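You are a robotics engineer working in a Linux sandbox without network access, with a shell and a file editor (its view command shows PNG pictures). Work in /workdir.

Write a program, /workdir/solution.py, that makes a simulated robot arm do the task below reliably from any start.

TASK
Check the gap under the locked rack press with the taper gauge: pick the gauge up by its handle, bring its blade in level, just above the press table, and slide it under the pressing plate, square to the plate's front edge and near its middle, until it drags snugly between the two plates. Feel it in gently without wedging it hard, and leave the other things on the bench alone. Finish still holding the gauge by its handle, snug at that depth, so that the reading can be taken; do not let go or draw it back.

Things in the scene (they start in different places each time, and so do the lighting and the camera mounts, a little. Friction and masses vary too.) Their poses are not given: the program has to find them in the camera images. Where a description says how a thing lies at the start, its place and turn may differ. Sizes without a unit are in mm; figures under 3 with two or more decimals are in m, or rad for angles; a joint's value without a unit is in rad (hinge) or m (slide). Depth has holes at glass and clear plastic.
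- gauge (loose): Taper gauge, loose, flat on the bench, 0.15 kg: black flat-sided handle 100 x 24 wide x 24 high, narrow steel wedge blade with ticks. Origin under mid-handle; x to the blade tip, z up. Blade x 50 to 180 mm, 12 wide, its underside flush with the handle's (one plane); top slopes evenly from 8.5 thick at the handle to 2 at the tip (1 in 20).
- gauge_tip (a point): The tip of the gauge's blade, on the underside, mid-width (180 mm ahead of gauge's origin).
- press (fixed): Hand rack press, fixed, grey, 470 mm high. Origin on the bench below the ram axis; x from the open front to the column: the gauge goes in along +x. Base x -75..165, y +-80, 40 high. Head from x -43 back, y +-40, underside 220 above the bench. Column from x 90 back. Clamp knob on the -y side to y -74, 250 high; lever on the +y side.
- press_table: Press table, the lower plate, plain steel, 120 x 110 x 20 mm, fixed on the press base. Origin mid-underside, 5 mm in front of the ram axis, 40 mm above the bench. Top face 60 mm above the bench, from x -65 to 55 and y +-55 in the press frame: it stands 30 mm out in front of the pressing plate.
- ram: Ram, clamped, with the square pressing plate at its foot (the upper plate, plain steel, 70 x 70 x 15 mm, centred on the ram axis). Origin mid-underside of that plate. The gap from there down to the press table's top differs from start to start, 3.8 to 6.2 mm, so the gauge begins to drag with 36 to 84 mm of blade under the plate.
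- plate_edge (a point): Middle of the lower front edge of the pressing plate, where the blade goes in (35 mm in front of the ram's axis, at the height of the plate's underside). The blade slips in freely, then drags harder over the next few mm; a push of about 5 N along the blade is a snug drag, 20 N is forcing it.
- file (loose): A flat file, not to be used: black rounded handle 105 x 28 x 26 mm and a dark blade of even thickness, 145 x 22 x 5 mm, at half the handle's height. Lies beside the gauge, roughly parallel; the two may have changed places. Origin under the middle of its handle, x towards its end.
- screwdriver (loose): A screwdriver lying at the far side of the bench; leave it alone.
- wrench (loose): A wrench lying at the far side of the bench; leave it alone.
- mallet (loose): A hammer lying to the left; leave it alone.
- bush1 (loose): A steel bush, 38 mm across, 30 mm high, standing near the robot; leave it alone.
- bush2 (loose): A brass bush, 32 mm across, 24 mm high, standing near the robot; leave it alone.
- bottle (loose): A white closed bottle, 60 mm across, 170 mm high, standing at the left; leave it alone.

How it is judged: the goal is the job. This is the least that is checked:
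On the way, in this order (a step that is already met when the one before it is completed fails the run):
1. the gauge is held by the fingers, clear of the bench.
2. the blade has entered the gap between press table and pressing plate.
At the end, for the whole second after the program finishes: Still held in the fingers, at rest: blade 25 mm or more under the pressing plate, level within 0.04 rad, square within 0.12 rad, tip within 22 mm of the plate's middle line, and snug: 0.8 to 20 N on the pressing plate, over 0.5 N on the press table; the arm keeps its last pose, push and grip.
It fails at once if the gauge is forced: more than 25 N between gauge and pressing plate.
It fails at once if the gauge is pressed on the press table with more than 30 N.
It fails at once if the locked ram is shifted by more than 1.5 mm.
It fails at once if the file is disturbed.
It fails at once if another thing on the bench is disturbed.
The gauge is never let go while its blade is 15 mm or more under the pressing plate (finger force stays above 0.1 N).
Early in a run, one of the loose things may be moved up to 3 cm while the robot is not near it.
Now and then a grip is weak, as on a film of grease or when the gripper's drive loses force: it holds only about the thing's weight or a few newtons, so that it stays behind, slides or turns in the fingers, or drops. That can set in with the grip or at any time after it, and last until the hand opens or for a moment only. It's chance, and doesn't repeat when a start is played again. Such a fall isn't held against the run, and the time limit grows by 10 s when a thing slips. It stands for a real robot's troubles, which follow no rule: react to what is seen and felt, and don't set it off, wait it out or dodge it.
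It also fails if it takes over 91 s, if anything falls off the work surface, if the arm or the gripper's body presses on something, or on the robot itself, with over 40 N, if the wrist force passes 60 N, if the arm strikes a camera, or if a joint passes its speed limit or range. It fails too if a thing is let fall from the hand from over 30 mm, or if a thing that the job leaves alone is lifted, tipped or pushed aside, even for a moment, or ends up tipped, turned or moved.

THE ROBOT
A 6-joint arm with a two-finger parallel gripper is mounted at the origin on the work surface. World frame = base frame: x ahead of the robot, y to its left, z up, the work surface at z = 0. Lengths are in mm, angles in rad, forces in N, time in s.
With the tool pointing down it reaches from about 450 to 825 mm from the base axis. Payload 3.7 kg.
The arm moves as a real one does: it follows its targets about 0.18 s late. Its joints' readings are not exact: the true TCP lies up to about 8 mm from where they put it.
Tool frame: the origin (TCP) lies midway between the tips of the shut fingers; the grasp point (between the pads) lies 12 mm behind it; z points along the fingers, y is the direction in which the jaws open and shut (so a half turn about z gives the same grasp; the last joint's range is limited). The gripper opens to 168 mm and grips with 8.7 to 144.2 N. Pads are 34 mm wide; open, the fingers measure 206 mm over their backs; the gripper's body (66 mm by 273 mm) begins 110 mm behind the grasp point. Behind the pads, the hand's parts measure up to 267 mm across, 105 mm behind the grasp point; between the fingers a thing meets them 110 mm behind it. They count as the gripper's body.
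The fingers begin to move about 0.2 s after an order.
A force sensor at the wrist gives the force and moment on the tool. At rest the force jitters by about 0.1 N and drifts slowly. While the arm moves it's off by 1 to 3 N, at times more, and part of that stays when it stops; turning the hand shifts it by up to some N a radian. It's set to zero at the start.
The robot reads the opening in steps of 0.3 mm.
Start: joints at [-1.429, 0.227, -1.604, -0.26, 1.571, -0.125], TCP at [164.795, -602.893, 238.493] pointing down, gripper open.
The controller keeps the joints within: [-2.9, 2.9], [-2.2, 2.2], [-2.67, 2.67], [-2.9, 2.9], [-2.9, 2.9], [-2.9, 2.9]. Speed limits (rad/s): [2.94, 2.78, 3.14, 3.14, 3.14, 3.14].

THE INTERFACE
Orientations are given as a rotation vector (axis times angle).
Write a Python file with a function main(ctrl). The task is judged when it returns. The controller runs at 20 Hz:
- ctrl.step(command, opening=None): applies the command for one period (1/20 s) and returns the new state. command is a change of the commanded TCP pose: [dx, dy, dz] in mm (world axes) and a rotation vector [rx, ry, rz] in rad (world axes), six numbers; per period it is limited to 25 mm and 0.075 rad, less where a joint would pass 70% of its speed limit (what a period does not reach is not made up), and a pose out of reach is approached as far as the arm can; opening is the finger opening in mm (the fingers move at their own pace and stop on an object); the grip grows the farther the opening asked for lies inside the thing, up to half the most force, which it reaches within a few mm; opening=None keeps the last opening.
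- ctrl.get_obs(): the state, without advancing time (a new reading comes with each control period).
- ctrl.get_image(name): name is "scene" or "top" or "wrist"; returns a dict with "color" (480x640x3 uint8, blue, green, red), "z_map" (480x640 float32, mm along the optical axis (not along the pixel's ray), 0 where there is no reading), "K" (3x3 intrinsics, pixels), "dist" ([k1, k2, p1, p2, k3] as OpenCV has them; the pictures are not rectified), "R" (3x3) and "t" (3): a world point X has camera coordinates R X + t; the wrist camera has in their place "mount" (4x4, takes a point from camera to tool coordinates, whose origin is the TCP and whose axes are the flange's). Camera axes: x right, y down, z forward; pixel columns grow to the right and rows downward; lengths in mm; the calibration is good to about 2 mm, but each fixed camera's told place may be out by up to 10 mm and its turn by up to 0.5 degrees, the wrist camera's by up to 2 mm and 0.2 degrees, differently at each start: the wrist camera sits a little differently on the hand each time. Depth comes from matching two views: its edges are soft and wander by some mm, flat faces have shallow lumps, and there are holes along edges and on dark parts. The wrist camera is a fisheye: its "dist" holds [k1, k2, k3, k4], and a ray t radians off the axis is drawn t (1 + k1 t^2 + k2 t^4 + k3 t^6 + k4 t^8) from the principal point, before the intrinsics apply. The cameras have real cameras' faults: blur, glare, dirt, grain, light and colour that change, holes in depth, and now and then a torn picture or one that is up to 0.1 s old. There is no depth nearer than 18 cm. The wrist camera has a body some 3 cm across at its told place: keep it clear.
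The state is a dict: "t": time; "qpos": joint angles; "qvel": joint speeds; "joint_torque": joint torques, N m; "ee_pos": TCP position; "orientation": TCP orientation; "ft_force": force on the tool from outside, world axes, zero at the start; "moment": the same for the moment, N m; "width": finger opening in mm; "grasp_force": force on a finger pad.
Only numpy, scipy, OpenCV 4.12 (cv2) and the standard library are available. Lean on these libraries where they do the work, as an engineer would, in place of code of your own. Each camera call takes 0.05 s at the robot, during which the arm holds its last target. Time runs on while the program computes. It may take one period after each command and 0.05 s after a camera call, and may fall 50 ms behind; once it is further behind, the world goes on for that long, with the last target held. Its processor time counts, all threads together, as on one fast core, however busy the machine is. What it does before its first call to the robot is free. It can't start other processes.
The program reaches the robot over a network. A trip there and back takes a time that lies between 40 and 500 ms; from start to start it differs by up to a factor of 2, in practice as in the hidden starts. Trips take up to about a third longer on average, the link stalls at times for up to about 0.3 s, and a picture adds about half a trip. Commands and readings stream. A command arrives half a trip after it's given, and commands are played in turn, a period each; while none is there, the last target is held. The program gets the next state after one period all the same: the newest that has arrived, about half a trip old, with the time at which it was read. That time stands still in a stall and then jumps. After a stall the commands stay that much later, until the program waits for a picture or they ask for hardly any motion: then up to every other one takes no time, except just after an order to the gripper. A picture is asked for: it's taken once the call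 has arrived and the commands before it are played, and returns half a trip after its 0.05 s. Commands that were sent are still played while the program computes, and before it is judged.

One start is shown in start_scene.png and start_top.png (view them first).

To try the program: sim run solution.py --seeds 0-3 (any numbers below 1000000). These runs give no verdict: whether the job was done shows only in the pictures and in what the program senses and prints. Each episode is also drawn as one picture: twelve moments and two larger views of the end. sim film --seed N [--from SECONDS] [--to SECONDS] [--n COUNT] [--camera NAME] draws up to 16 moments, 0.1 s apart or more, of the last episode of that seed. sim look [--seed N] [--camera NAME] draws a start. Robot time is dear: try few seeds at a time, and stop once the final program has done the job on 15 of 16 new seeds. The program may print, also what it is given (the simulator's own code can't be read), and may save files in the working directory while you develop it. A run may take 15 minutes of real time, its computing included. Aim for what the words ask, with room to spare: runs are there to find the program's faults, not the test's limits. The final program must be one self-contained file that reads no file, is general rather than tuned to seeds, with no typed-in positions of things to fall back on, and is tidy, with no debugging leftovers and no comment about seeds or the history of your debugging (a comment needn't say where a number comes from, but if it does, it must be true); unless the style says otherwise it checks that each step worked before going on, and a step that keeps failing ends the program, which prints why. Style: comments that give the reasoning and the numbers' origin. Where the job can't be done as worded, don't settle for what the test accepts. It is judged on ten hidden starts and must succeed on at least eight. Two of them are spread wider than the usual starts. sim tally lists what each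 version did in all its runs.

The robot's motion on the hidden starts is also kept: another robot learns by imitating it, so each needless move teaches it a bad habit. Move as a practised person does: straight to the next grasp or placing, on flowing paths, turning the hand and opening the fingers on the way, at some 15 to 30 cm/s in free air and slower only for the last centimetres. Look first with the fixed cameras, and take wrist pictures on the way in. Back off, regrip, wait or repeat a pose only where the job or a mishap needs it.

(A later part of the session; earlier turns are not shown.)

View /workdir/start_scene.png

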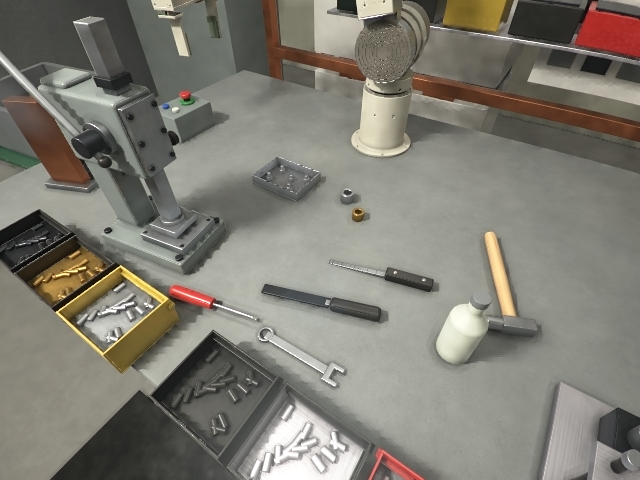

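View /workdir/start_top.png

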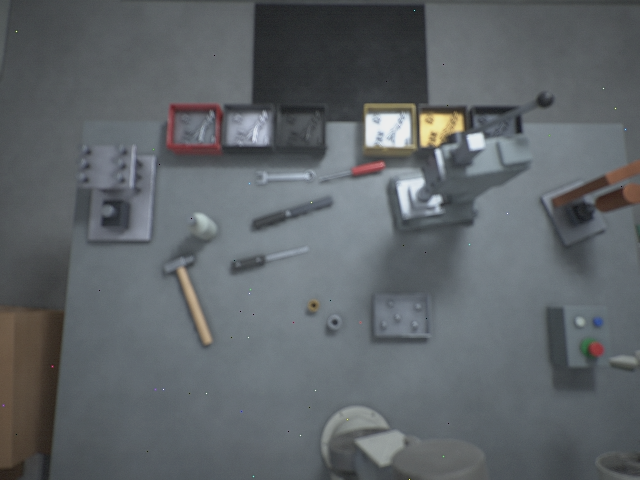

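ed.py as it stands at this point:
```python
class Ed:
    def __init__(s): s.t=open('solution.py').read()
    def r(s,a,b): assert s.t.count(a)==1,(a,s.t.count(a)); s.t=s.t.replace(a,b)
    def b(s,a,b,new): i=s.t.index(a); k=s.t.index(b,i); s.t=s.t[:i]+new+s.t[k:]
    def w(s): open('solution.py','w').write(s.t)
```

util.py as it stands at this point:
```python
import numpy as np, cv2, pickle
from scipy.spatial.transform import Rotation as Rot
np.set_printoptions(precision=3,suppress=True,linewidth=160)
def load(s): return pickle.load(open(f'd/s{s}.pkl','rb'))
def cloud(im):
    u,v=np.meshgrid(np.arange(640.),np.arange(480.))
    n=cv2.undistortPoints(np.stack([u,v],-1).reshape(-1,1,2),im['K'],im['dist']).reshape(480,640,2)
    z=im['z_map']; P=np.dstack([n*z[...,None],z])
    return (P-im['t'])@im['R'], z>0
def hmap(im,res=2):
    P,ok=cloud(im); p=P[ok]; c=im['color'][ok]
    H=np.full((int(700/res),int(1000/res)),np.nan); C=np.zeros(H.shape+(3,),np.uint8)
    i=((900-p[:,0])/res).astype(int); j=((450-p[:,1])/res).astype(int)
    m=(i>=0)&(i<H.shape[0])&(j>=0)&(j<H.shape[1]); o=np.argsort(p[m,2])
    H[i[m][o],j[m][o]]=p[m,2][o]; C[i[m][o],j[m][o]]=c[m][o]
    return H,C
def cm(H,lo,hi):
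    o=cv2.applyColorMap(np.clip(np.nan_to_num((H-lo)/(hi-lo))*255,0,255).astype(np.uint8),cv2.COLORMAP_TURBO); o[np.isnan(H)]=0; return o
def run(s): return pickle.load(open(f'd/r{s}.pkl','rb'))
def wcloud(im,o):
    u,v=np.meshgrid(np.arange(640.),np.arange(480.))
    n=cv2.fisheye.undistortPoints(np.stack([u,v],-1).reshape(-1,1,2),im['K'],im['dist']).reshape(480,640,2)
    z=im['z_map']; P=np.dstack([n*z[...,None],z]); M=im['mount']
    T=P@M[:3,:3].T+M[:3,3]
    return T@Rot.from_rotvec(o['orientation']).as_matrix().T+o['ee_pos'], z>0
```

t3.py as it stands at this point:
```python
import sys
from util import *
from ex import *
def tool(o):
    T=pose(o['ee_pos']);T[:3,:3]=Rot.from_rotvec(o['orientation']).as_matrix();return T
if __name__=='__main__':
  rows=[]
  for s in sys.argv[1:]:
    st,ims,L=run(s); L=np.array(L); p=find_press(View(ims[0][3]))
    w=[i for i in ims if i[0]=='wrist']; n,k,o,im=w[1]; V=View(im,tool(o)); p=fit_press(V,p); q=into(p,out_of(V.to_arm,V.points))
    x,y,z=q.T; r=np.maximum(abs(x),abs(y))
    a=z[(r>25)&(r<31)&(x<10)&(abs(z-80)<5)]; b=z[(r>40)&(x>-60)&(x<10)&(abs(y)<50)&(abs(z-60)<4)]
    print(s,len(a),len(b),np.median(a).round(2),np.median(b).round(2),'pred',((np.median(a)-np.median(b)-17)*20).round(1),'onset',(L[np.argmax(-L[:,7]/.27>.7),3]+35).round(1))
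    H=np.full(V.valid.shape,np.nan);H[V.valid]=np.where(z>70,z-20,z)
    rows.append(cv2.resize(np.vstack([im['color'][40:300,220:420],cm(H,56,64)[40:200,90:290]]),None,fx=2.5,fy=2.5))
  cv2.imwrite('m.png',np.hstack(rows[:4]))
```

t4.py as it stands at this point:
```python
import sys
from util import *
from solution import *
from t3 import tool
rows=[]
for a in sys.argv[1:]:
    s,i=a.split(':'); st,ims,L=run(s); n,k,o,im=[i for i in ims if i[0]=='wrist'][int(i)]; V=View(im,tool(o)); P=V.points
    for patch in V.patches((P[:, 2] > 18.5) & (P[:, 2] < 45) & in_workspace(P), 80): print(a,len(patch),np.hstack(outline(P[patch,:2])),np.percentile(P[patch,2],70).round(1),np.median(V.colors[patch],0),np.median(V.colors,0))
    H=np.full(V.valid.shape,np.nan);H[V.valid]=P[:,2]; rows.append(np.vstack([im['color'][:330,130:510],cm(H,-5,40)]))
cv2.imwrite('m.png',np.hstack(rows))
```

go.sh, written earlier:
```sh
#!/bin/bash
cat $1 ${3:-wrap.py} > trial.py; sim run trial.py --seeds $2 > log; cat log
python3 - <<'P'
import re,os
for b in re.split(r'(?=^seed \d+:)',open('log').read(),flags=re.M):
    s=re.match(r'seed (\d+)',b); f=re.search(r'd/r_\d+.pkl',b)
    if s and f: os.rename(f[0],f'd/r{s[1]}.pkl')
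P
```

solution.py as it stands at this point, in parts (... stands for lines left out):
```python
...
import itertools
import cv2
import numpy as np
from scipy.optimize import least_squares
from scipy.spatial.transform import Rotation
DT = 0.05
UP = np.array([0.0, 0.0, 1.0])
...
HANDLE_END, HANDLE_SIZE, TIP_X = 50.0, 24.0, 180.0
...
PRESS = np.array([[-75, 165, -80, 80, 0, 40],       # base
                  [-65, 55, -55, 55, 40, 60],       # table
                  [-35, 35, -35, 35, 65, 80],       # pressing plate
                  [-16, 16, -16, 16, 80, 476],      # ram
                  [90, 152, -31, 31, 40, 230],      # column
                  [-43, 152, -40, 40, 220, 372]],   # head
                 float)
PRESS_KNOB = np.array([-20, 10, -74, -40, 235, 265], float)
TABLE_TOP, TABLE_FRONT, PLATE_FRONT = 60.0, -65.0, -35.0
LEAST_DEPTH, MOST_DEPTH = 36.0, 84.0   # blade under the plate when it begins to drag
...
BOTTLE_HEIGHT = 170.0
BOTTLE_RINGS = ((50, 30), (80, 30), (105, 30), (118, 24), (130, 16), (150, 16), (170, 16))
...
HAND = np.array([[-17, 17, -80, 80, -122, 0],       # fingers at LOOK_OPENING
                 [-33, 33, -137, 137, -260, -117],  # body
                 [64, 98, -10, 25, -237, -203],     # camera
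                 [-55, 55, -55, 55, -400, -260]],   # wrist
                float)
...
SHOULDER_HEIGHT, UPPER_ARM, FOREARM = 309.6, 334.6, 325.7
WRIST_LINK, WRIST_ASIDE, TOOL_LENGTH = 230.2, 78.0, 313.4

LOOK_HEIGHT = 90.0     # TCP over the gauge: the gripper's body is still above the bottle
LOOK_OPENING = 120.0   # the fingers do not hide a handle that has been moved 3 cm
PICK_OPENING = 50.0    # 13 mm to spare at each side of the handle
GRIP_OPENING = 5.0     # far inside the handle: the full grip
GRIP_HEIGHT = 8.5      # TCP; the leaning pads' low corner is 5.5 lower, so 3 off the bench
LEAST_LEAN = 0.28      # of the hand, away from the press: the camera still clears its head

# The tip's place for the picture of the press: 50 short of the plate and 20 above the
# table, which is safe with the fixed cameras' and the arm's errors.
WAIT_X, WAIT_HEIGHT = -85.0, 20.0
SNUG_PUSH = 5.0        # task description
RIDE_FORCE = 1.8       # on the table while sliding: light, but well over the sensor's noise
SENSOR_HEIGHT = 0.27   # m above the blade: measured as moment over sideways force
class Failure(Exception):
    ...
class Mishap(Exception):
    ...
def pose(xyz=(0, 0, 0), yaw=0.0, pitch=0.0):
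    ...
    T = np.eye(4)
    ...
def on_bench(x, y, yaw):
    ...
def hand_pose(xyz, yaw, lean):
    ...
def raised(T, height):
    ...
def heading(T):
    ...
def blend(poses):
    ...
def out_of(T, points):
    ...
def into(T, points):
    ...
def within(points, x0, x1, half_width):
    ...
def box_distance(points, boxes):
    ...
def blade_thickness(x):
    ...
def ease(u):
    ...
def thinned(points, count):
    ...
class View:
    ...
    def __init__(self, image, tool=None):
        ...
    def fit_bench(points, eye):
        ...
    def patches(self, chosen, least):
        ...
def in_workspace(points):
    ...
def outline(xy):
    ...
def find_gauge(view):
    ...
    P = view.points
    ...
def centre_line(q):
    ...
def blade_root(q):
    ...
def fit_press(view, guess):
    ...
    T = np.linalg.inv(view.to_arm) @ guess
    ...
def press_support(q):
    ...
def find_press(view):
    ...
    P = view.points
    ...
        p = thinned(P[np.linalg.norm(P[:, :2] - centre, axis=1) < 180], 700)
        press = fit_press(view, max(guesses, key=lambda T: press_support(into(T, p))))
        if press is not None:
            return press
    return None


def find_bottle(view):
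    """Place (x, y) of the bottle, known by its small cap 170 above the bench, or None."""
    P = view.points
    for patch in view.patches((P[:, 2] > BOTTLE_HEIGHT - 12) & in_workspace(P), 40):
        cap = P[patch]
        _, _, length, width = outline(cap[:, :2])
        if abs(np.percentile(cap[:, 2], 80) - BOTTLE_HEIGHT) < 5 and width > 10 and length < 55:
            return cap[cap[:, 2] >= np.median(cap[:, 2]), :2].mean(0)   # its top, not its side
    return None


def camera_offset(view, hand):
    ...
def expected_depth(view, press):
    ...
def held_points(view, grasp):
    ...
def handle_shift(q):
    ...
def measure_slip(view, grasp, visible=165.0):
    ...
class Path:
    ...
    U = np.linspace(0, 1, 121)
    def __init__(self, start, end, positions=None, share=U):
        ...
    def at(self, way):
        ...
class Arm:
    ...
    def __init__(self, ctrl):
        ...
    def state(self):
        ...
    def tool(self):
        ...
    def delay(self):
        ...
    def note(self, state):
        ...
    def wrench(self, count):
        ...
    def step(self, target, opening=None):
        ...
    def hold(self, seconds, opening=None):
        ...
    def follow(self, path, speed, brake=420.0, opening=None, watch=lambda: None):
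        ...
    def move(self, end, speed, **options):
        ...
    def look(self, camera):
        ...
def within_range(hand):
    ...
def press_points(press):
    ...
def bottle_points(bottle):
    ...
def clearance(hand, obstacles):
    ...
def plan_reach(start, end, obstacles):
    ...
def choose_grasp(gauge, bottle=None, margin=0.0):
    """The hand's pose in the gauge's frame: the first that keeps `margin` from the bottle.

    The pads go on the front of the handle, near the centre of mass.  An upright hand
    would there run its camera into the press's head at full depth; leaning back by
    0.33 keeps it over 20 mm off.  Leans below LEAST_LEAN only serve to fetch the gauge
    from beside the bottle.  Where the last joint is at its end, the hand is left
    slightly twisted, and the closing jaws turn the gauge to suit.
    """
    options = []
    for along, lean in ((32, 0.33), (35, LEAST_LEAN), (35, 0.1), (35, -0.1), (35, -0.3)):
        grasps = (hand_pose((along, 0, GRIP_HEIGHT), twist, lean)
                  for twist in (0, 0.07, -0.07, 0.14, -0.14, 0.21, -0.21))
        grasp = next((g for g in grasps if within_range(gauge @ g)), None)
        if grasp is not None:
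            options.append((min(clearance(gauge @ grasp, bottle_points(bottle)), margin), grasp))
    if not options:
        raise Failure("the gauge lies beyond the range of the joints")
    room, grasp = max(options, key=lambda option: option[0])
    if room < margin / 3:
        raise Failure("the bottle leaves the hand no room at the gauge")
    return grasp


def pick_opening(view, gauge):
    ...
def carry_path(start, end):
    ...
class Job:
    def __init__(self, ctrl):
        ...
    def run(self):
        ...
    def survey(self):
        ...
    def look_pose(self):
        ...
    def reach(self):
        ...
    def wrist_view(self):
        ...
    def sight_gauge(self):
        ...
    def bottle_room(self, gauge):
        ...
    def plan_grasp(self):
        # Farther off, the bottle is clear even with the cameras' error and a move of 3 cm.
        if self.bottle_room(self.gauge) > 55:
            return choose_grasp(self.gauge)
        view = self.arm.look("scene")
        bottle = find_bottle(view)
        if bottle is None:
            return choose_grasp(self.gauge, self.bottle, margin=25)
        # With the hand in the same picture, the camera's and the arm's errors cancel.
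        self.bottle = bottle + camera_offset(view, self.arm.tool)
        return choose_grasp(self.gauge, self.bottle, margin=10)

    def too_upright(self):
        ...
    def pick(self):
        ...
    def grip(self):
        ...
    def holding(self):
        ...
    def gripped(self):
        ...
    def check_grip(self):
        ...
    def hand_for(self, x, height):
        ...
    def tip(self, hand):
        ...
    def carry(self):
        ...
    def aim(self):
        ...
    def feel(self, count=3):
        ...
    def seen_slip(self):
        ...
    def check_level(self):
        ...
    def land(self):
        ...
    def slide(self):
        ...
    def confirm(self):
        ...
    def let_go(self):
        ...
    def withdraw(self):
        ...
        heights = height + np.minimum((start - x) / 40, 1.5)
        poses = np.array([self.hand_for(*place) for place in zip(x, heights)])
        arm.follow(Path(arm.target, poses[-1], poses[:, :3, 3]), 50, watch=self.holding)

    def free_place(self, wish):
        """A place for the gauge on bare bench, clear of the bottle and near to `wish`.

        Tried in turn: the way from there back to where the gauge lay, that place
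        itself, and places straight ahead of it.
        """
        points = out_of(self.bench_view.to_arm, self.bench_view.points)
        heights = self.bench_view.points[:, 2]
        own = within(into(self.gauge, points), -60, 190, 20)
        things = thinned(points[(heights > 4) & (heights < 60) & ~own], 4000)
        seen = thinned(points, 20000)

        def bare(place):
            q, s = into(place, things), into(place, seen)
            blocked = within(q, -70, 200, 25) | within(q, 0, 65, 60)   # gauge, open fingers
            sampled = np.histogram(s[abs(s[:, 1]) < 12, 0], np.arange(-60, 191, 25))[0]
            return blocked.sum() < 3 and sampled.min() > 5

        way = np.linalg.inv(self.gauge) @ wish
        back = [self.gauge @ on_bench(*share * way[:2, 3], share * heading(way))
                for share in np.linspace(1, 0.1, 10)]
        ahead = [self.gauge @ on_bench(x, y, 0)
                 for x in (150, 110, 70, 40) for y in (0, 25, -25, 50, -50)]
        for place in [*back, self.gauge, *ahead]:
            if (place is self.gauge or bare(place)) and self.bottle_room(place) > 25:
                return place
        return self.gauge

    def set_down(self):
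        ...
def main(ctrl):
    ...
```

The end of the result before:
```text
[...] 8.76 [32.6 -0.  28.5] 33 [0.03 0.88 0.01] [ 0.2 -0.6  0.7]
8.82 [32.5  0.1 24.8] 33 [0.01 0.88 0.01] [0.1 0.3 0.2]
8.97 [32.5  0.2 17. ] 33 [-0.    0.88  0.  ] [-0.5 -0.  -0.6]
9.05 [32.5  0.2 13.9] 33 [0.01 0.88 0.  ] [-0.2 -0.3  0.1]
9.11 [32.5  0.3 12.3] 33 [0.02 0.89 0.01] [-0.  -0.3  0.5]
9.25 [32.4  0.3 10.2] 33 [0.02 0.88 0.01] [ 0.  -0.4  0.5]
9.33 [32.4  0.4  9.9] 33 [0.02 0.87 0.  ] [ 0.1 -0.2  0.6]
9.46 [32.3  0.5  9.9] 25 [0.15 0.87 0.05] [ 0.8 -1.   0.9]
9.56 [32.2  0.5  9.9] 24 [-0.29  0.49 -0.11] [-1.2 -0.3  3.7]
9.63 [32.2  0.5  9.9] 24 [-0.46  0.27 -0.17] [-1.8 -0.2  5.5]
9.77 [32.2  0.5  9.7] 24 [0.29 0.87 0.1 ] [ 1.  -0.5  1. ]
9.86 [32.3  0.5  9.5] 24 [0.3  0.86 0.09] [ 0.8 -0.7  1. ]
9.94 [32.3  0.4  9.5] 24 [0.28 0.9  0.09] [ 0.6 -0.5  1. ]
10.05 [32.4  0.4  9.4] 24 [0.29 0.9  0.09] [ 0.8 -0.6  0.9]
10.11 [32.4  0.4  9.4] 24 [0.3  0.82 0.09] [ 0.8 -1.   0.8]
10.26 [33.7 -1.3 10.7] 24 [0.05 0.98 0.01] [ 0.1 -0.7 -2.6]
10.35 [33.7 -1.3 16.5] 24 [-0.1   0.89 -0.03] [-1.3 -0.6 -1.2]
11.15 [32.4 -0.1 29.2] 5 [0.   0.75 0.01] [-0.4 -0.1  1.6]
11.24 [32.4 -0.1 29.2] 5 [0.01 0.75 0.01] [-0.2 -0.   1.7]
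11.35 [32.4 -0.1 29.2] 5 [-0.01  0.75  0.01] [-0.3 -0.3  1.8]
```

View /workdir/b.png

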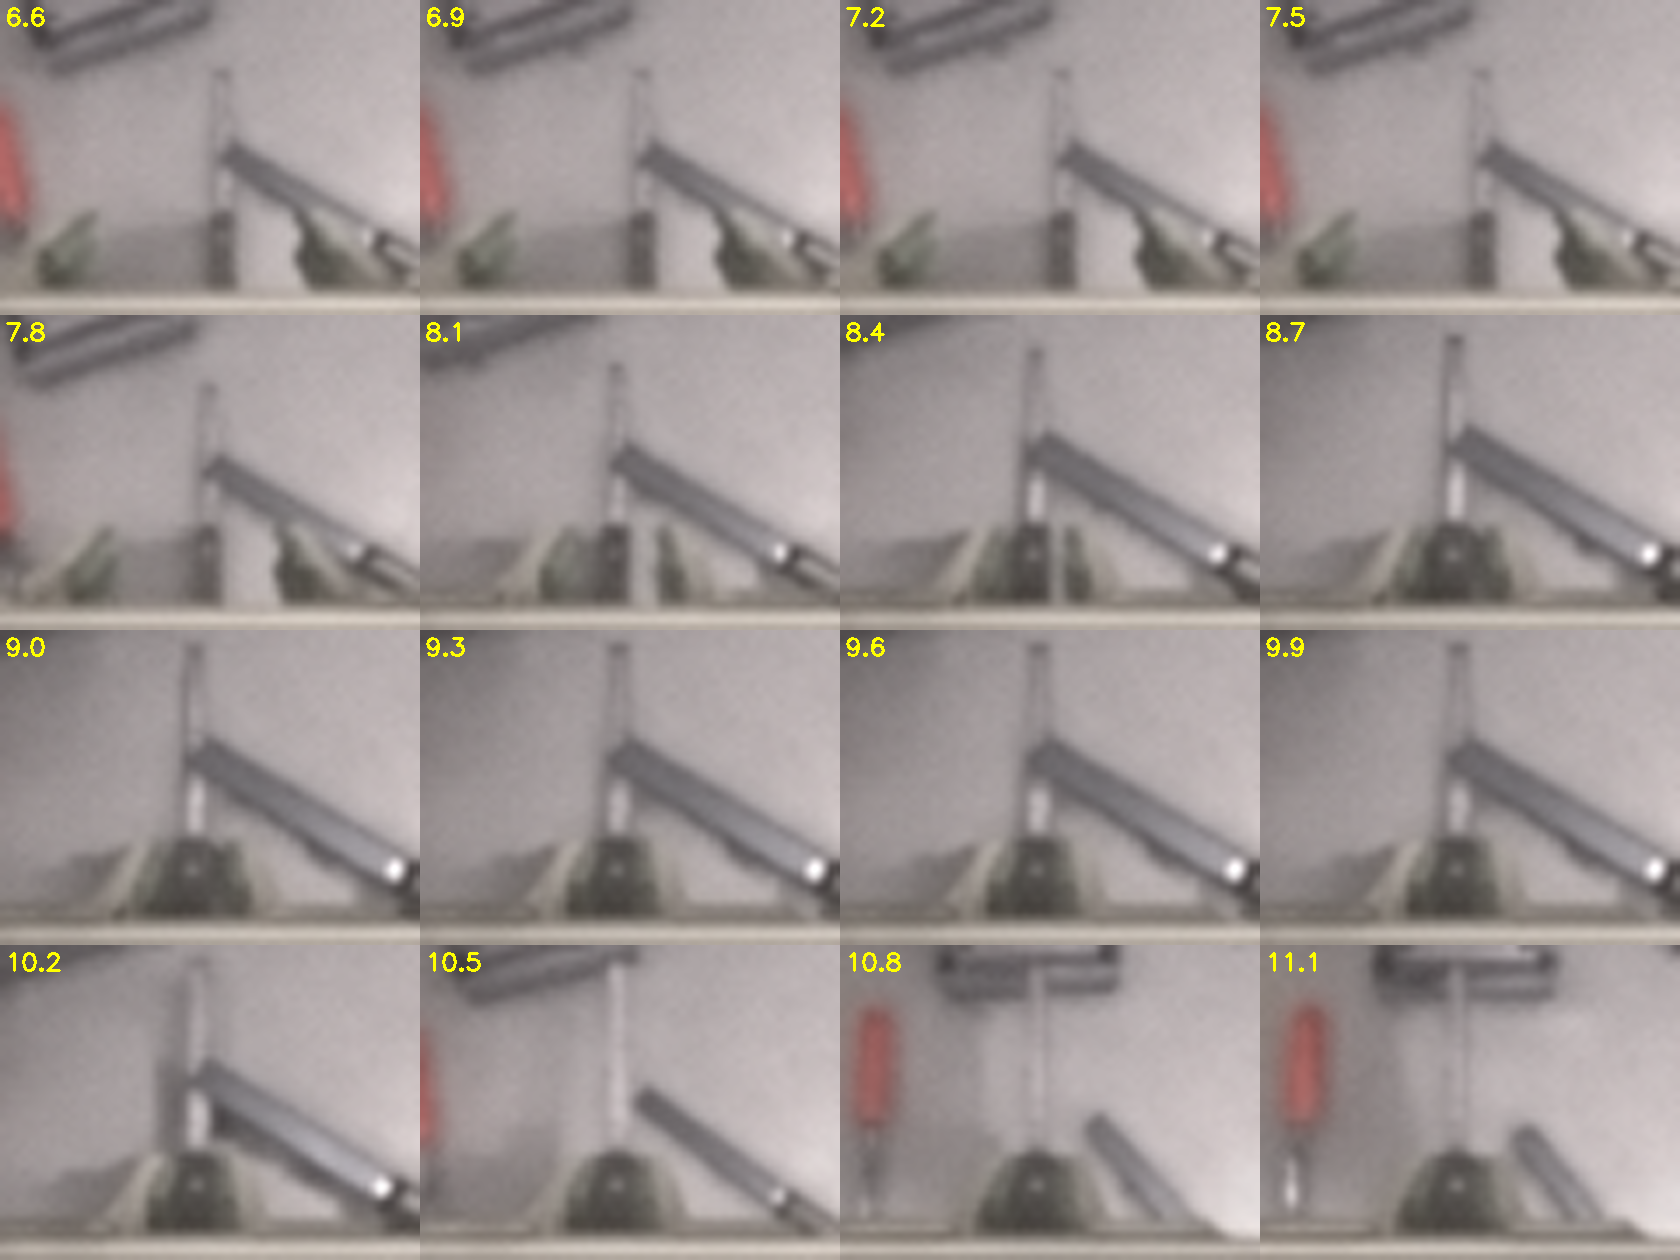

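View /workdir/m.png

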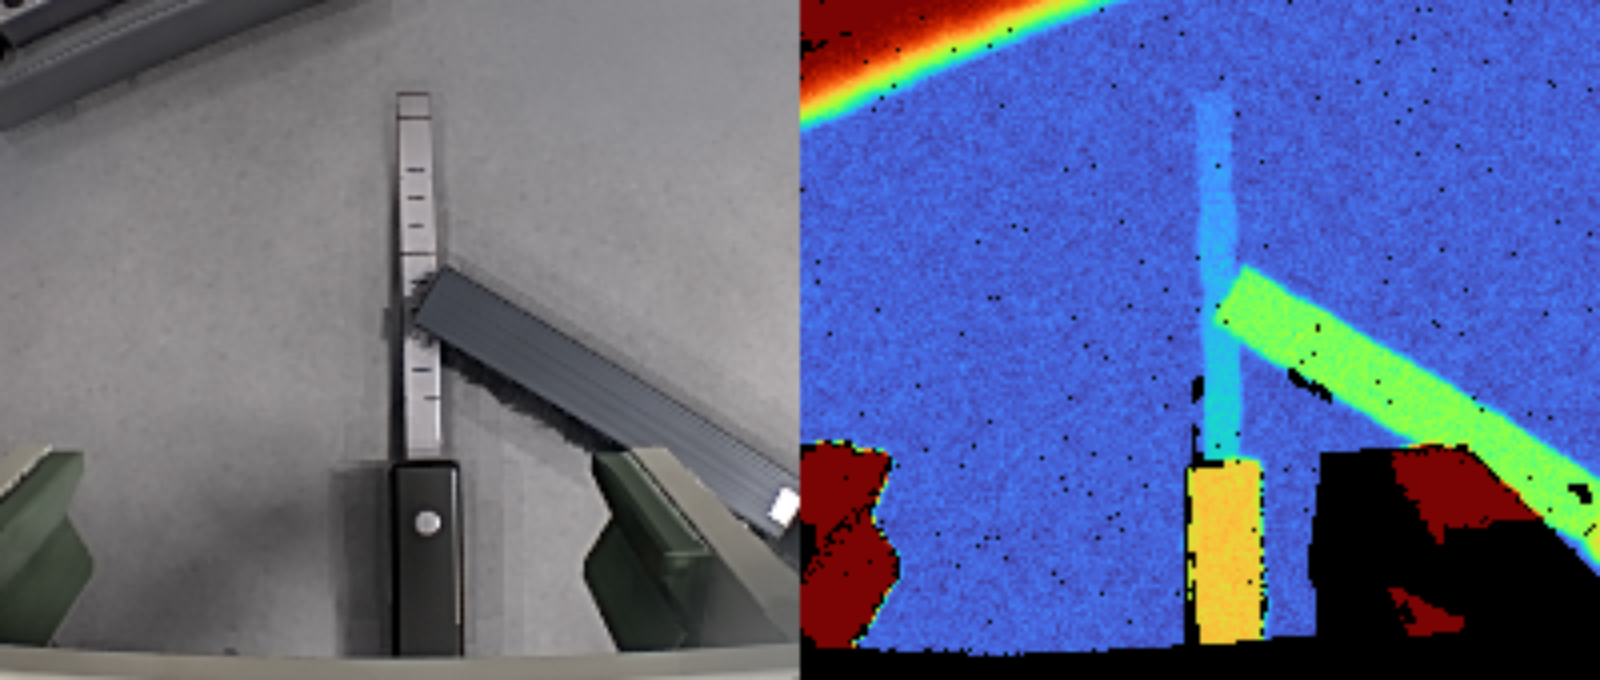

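```bash
cd /workdir; python3 - <<'E'
from ed import Ed
e=Ed()
e.r("def carry_path",'''def sidestep(view, gauge):
    """How far along its y the gauge must slide before it can be lifted; usually 0.

    The file's blade stands 10 mm off the bench, so the gauge's can lie under it.
    13 mm from the middle leaves 7 beside the blade.
    """
    q = into(gauge, out_of(view.to_arm, view.points))
    q = q[(q[:, 2] > 11) & (q[:, 2] < 45)]
    y = q[within(q, HANDLE_END + 10, TIP_X + 3, 30), 1]
    if np.sum(abs(y) < 11) < 8:
        return 0.0
    away = -np.sign(y.mean())
    needed = 13 + np.percentile(away * y, 99.5)
    # The shut fingers reach 31 from the middle and must stop short of the next thing.
    beyond = away * q[within(q, 5, HANDLE_END + 5, 80), 1]
    return away * min(needed, beyond[beyond > 34].min(initial=np.inf) - 34)


def carry_path''')
e.r("""        self.last_held = arm.tool
        self.check_grip()
""","""        self.last_held = arm.tool
        self.check_grip()
        aside = sidestep(self.bench_view, self.gauge)
        if aside:
            # 1.5 mm up frees it from the bench and keeps it below the file's blade.
            step = pose(aside * self.gauge[:3, 1])
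            arm.move(raised(step @ arm.target, 1.5), 50, brake=100)
            self.gauge = step @ self.gauge
""")
e.w()
E
python3 - <<'E'
from util import *
from solution import *
from t3 import tool
for s in (1,2,3,4,5,6,7,8,9,10,11,12,13,20,21,22,23,24,25,105,107,300):
    w=[i for i in run(s)[1] if i[0]=='wrist'][0]; V=View(w[3],tool(w[2])); print(s,round(float(sidestep(V,find_gauge(V))),1),end='; ')
E
echo; md5sum solution.py; sim run solution.py --seeds 300 | grep -v drawn; sim tally | tail -1
```

```text
1 0.0; 2 0.0; 3 -6.8; 4 0.0; 5 0.0; 6 0.0; 7 0.0; 8 0.0; 9 0.0; 10 0.0; 11 0.0; 12 0.0; 13 0.0; 20 0.0; 21 0.0; 22 0.0; 23 0.0; 24 0.0; 25 0.0; 105 0.0; 107 0.0; 300 14.2; 
0724e083befdfe5554b87c32dda13e6a  solution.py
seed 300: ran (30.27 s, 0.48 s of it while the program computed)
  peaks (forces smoothed over 0.04 s; joint_speed as a share of its limit): {'wrist_N': 13.84, 'joint_speed': 0.35}
  printed:
    Snug with 72 mm of blade under the plate and a push of 5.1 N.
1 run
version 22, solution.py as it stands: 1 runs, on seeds 300; peak wrist force 14 N, highest fall 0 mm, largest shift of a thing to be left alone 0 mm
```

```bash
cd /workdir; sim run solution.py --seeds 400-407 | grep -v drawn; sim tally | tail -1
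```

```text
seed 400: ran (27.86 s, 0.41 s of it while the program computed)
  peaks (forces smoothed over 0.04 s; joint_speed as a share of its limit): {'wrist_N': 10.86, 'joint_speed': 0.31}
  printed:
    Snug with 50 mm of blade under the plate and a push of 6.0 N.
seed 401: ran (19.88 s, 0.45 s of it while the program computed)
  peaks (forces smoothed over 0.04 s; joint_speed as a share of its limit): {'wrist_N': 9.52, 'joint_speed': 0.31}
  printed:
    The bottle is in the way: moving the gauge to a free place to grip it afresh.
    Stopped: there is no free place for the gauge away from the bottle.
seed 402: ran (36.83 s, 0.52 s of it while the program computed)
  peaks (forces smoothed over 0.04 s; joint_speed as a share of its limit): {'wrist_N': 6.99, 'joint_speed': 0.32}
  printed:
    Mishap: poor grip: 23.9 mm, 16.4 N
    Snug with 76 mm of blade under the plate and a push of 5.2 N.
seed 403: ran (26.47 s, 0.45 s of it while the program computed)
  peaks (forces smoothed over 0.04 s; joint_speed as a share of its limit): {'wrist_N': 7.97, 'joint_speed': 0.38}
  printed:
    Snug with 64 mm of blade under the plate and a push of 6.1 N.
seed 404: ran (27.67 s, 0.42 s of it while the program computed)
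  peaks (forces smoothed over 0.04 s; joint_speed as a share of its limit): {'wrist_N': 11.34, 'joint_speed': 0.33}
  printed:
    Snug with 54 mm of blade under the plate and a push of 8.5 N.
seed 405: ran (26.48 s, 0.45 s of it while the program computed)
  peaks (forces smoothed over 0.04 s; joint_speed as a share of its limit): {'wrist_N': 9.24, 'joint_speed': 0.33}
  printed:
    Snug with 64 mm of blade under the plate and a push of 7.5 N.
seed 406: ran (28.5 s, 0.47 s of it while the program computed)
  peaks (forces smoothed over 0.04 s; joint_speed as a share of its limit): {'wrist_N': 9.18, 'joint_speed': 0.3}
  printed:
    Snug with 81 mm of blade under the plate and a push of 7.4 N.
seed 407: ran (26.49 s, 0.39 s of it while the program computed)
  peaks (forces smoothed over 0.04 s; joint_speed as a share of its limit): {'wrist_N': 8.05, 'joint_speed': 0.33}
  printed:
    Snug with 38 mm of blade under the plate and a push of 5.5 N.
8 run
version 22, solution.py as it stands: 9 runs, on seeds 300,400-407; peak wrist force 14 N, highest fall 1 mm, largest shift of a thing to be left alone 0 mm
```

```bash
cd /workdir; (cat wrap.py; echo "
def _fp(s,w): print('wish',w.tolist(),'gauge',s.gauge.tolist(),'bottle',s.bottle.tolist()); _pk.dump((w,s.gauge,s.bottle),open('d/fp.pkl','wb')); raise Failure('recorded')
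Job.free_place=_fp") > w2.py; ./go.sh solution.py 401 w2.py | grep -v wish; python3 t4.py 401:0 >/dev/null; python3 - <<'E'
from util import *
from solution import *
from t3 import tool
I=cv2.imread('m.png'); cv2.imwrite('m.png',cv2.resize(np.hstack([I[:330],I[330:]]),None,fx=2.3,fy=2.3))
wish,g,b=pickle.load(open('d/fp.pkl','rb')); w=[i for i in run(401)[1] if i[0]=='wrist'][0]; V=View(w[3],tool(w[2]))
points=out_of(V.to_arm,V.points);h=V.points[:,2];own=within(into(g,points),-60,190,20);things=thinned(points[(h>4)&(h<60)&~own],4000);seen=thinned(points,20000)
way=np.linalg.inv(g)@wish
for m in [(*s*way[:2,3],s*heading(way)) for s in np.linspace(1,.1,10)]+[(x,y,0) for x in (150,110,70) for y in (0,25,-25,50,-50)]:
    p=g@on_bench(*m);q,s=into(p,things),into(p,seen)
    print(np.round(m,1),within(q,-70,200,25).sum(),within(q,0,65,60).sum(),np.histogram(s[abs(s[:,1])<12,0],np.arange(-60,191,25))[0].min(),round(clearance(p@choose_grasp(p),bottle_points(b))))
E
```

View /workdir/m.png

```text
seed 401: ran (12.26 s, 0.35 s of it while the program computed)
  peaks (forces smoothed over 0.04 s; joint_speed as a share of its limit): {'wrist_N': 9.97, 'joint_speed': 0.31}
  printed:
      sight_gauge 5.3-6.2 (array([-6.1, 12.1, -5.8]), array([569., 404.]), -1.29, 'delay', 0.45)
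      plan_grasp 6.2-6.6 (array([-83.,  68.,   7.]), 6)
    The bottle is in the way: moving the gauge to a free place to grip it afresh.
    Stopped: recorded.
    END t=9.7
    d/r_72068.pkl
seed 401 drawn, picture: /workdir/pics/film_93_401.png
1 run
[193.8 -70.5  -0.1] 150 110 31 191
[174.4 -63.4  -0.1] 22 73 32 172
[155.1 -56.4  -0.1] 44 39 35 153
[135.7 -49.3  -0. ] 68 14 39 134
[116.3 -42.3  -0. ] 93 0 40 116
[ 96.9 -35.2  -0. ] 124 0 29 100
[ 77.5 -28.2  -0. ] 151 0 52 82
[ 58.1 -21.1  -0. ] 144 0 62 63
[ 38.8 -14.1  -0. ] 120 8 20 44
[19.4 -7.  -0. ] 80 24 0 25
[150   0   0] 179 214 35 130
[150  25   0] 209 216 36 128
[150 -25   0] 173 141 34 136
[150  50   0] 242 213 38 128
[150 -50   0] 87 48 26 146
[110   0   0] 187 119 37 97
[110  25   0] 217 232 38 94
[110 -25   0] 173 24 33 104
[110  50   0] 242 255 42 94
[110 -50   0] 87 0 36 110
[70  0  0] 218 9 43 71
[70 25  0] 250 114 47 68
[ 70 -25   0] 167 0 53 72
[70 50  0] 244 221 47 68
[ 70 -50   0] 81 0 59 72
```

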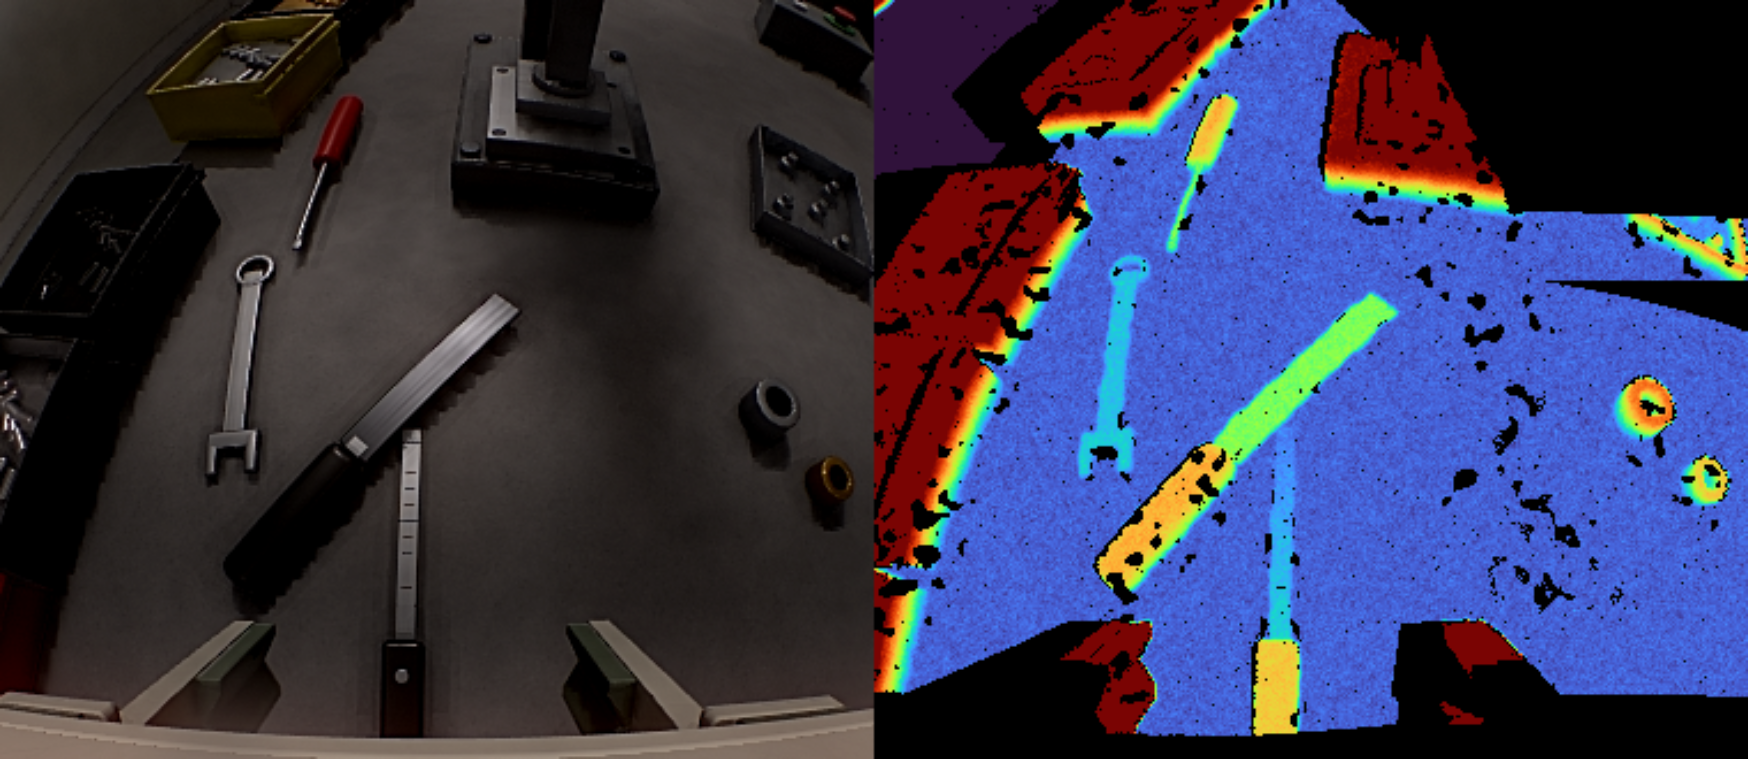

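```bash
cd /workdir; python3 -c "
from util import *
from solution import *
print('before',[find_bottle(View(i[3])) for i in run(401)[1] if i[0]!='wrist'])"
python3 - <<'E'
from ed import Ed
e=Ed()
e.b("def find_bottle(view)","        cap = P[patch]",'''def find_bottle(view, hand=None):
    """Place (x, y) of the bottle, known by its small cap 170 above the bench, or None."""
    P = view.points
    high = (P[:, 2] > BOTTLE_HEIGHT - 12) & in_workspace(P)
    if hand is not None:   # hovering near, it would run into the cap in the picture
        high[high] = (P[high, 2] < BOTTLE_HEIGHT + 8) & (box_distance(into(hand, P[high]), HAND) > 10)
    for patch in view.patches(high, 40):
''')
e.r("""        bottle = find_bottle(view)
        if bottle is None:
""","""        bottle = find_bottle(view, self.arm.tool)
        if bottle is None or np.linalg.norm(bottle - self.bottle) > 50:
""")
e.r("""Tried in turn: the way from there back to where the gauge lay, that place
        itself, and places straight ahead of it.""","""Tried in turn: the way from there back to where the gauge lay, that place
        itself, and then a grid behind and beside the wish, nearest first.""")
e.b("        ahead = [self.gauge @","        return self.gauge\n\n    def set_down",'''        grid = sorted(itertools.product(range(-15, -240, -25), range(-200, 201, 20)), key=np.linalg.norm)
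        around = (wish @ on_bench(x, y, turn) for x, y in grid for turn in (0, 0.3, -0.3))
        for place in itertools.chain(back, [self.gauge], around):
            if (place is self.gauge or bare(place)) and handy(place):
                return place
''')
e.r("""        way = np.linalg.inv(self.gauge) @ wish
""","""        def handy(place):
            hand = place @ self.grasp
            return (within_range(hand) and within_range(place @ hand_pose((32, 0, GRIP_HEIGHT), 0, 0.33))
                    and clearance(raised(hand, 70), press_points(self.press)) > 20
                    and self.bottle_room(place) > 25)

        way = np.linalg.inv(self.gauge) @ wish
""")
e.r("around = (wish @ on_bench","around = (back[0] @ on_bench")
e.r("hand_pose((32, 0, GRIP_HEIGHT), 0, 0.33))\n","usual)\n")
e.r("            hand = place @ self.grasp\n","            hand, usual = place @ self.grasp, hand_pose((GRIP_X, 0, GRIP_HEIGHT), 0, LEAN)\n")
e.r("((32, 0.33), (35, LEAST_LEAN)","((GRIP_X, LEAN), (35, LEAST_LEAN)")
e.r("LEAST_LEAN = 0.28      # of the hand, away from the press: the camera still clears its head","""GRIP_X = 32.0          # the 34 mm pads end just short of the handle's front end
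LEAN = 0.33            # of the hand, away from the press: see choose_grasp
LEAST_LEAN = 0.28      # the camera still clears the press's head""")
e.w()
E
python3 - <<'E'
from util import *
from solution import *
from t3 import tool
import time
for s in (401,105,8,13):
    ims=run(s)[1]; n,k,o,im=[i for i in ims if i[0]=='scene'][1]; V=View(im); b=find_bottle(V,tool(o)); w=[i for i in ims if i[0]=='wrist'][0]; g=find_gauge(View(w[3],tool(w[2])))
    print(s,find_bottle(View(ims[0][3])),b,'lean',None if b is None else np.arcsin(choose_grasp(g,b+camera_offset(V,tool(o)),10)[0,2]).round(2))
for s in (401,105,8,13,7,20,21,23,24,3,10):
    ims=run(s)[1]; w=[i for i in ims if i[0]=='wrist'][0]; j=Job.__new__(Job); j.bench_view=View(w[3],tool(w[2])); j.gauge=find_gauge(j.bench_view); S=View(ims[0][3]); j.press=find_press(S); j.bottle=find_bottle(S); j.grasp=hand_pose((35,0,9),0,-.3)
    t=time.process_time(); p=j.free_place(j.press@pose((WAIT_X-TIP_X,0,0))); d=np.linalg.inv(j.gauge)@p; print(s,d[:3,3].round(),round(heading(d),2),round(time.process_time()-t,2))
E
awk 'length>104{print FNR": "length}' solution.py
```

```text
before [array([615.11 , 502.435]), array([608.15 , 502.836]), None]
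401 [615.11  502.435] [609.777 -53.133] lean 0.33
105 [617.648 466.672] [ 544.97  -157.152] lean 0.33
8 [595.174 502.276] [556.469 -69.193] lean 0.33
13 [618.977 475.122] [656.954 -69.314] lean 0.33
401 [ 178. -104.   -0.] -0.37 0.03
105 [271. -61.   0.] -0.34 0.02
8 [197.   7.  -0.] 0.42 0.02
13 [73. 64.  0.] -0.17 0.03
7 [248. -12.  -0.] -0.46 0.02
20 [0. 0. 0.] 0.0 0.02
21 [-0. -0. -0.] -0.0 0.03
23 [158.  15.   0.] -0.41 0.02
24 [213.  81.   0.] -0.21 0.02
3 [227. -89.  -0.] -0.27 0.02
10 [148. 146.   0.] -0.08 0.02
1041: 105
```

```bash
cd /workdir; python3 - <<'E'
from ed import Ed
e=Ed()
e.b("def find_bottle(view","        cap = P[patch]",'''def find_bottle(view, among=True):
    """Place (x, y) of the bottle, known by its small cap 170 above the bench, or None.

    `among` may mask the points that are to be searched.
    """
    P = view.points
    for patch in view.patches((P[:, 2] > BOTTLE_HEIGHT - 12) & in_workspace(P) & among, 40):
''')
e.r("""        bottle = find_bottle(view, self.arm.tool)
        if bottle is None or np.linalg.norm(bottle - self.bottle) > 50:
""","""        # Search only round its old place, and leave out the hand that hovers beside it.
        P = view.points
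        among = (np.linalg.norm(P[:, :2] - self.bottle, axis=1) < 65) & (P[:, 2] < BOTTLE_HEIGHT + 8)
        among[among] = box_distance(into(self.arm.tool, P[among]), HAND) > 10
        bottle = find_bottle(view, among)
        if bottle is None:
""")
e.r("""        grid = sorted(itertools.product(range(-15, -240, -25), range(-200, 201, 20)), key=np.linalg.norm)
        around = (back[0] @ on_bench(x, y, turn) for x, y in grid for turn in (0, 0.3, -0.3))
""","""        grid = itertools.product(range(-15, -240, -25), range(-200, 201, 20))
        around = (back[0] @ on_bench(x, y, turn)
                  for x, y in sorted(grid, key=np.linalg.norm) for turn in (0, 0.3, -0.3))
""")
e.w()
E
python3 - <<'E'
from util import *
from solution import *
from t3 import tool
from types import SimpleNamespace as N
for s in (401,105,8,13):
    ims=run(s)[1]; n,k,o,im=[i for i in ims if i[0]=='scene'][1]; w=[i for i in ims if i[0]=='wrist'][0]; j=Job.__new__(Job)
    j.gauge=find_gauge(View(w[3],tool(w[2]))); b=j.bottle=find_bottle(View(ims[0][3])); j.arm=N(tool=tool(o),look=lambda c:View(im)); G=j.plan_grasp()
    print(s,b,j.bottle,'lean %.2f room %.0f'%(np.arcsin(G[0,2]),clearance(j.gauge@G,bottle_points(j.bottle))))
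E
md5sum solution.py; sim run solution.py --seeds 401 | grep -v drawn; sim run solution.py --seeds 500-507 | grep -v drawn; sim tally | tail -1
```

```text
401 [615.11  502.435] [617.203 506.049] lean 0.28 room 20
105 [617.648 466.672] [619.952 467.385] lean -0.30 room 26
8 [595.174 502.276] [590.687 497.523] lean 0.33 room 30
13 [618.977 475.122] [625.242 471.937] lean 0.33 room 50
0c6e1f497e443decde172514a467657d  solution.py
seed 401: ran (27.42 s, 0.48 s of it while the program computed)
  peaks (forces smoothed over 0.04 s; joint_speed as a share of its limit): {'wrist_N': 11.26, 'joint_speed': 0.31}
  printed:
    Snug with 78 mm of blade under the plate and a push of 6.6 N.
1 run
seed 500: ran (26.23 s, 0.42 s of it while the program computed)
  peaks (forces smoothed over 0.04 s; joint_speed as a share of its limit): {'wrist_N': 8.87, 'joint_speed': 0.3}
  printed:
    Snug with 57 mm of blade under the plate and a push of 6.4 N.
seed 501: ran (27.48 s, 0.39 s of it while the program computed)
  peaks (forces smoothed over 0.04 s; joint_speed as a share of its limit): {'wrist_N': 7.55, 'joint_speed': 0.34}
  printed:
    Snug with 76 mm of blade under the plate and a push of 5.1 N.
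seed 502: ran (26.22 s, 0.48 s of it while the program computed)
  peaks (forces smoothed over 0.04 s; joint_speed as a share of its limit): {'wrist_N': 8.83, 'joint_speed': 0.27}
  printed:
    Snug with 59 mm of blade under the plate and a push of 5.9 N.
seed 503: ran (28.71 s, 0.4 s of it while the program computed)
  peaks (forces smoothed over 0.04 s; joint_speed as a share of its limit): {'wrist_N': 8.13, 'joint_speed': 0.32}
  printed:
    Snug with 79 mm of blade under the plate and a push of 4.6 N.
seed 504: ran (27.94 s, 0.44 s of it while the program computed)
  peaks (forces smoothed over 0.04 s; joint_speed as a share of its limit): {'wrist_N': 14.27, 'joint_speed': 0.3}
  printed:
    Snug with 77 mm of blade under the plate and a push of 5.4 N.
seed 505: ran (30.07 s, 0.38 s of it while the program computed)
  peaks (forces smoothed over 0.04 s; joint_speed as a share of its limit): {'wrist_N': 8.08, 'joint_speed': 0.33}
  printed:
    Snug with 74 mm of blade under the plate and a push of 7.6 N.
seed 506: ran (27.12 s, 0.41 s of it while the program computed)
  peaks (forces smoothed over 0.04 s; joint_speed as a share of its limit): {'wrist_N': 7.3, 'joint_speed': 0.3}
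  printed:
    Snug with 59 mm of blade under the plate and a push of 5.3 N.
seed 507: ran (31.78 s, 0.43 s of it while the program computed)
  peaks (forces smoothed over 0.04 s; joint_speed as a share of its limit): {'wrist_N': 8.19, 'joint_speed': 0.3}
  printed:
    Mishap: poor grip: 23.9 mm, 12.9 N
    Snug with 34 mm of blade under the plate and a push of 5.9 N.
8 run
version 24, solution.py as it stands: 9 runs, on seeds 401,500-507; peak wrist force 14 N, highest fall 0 mm, largest shift of a thing to be left alone 4 mm
```

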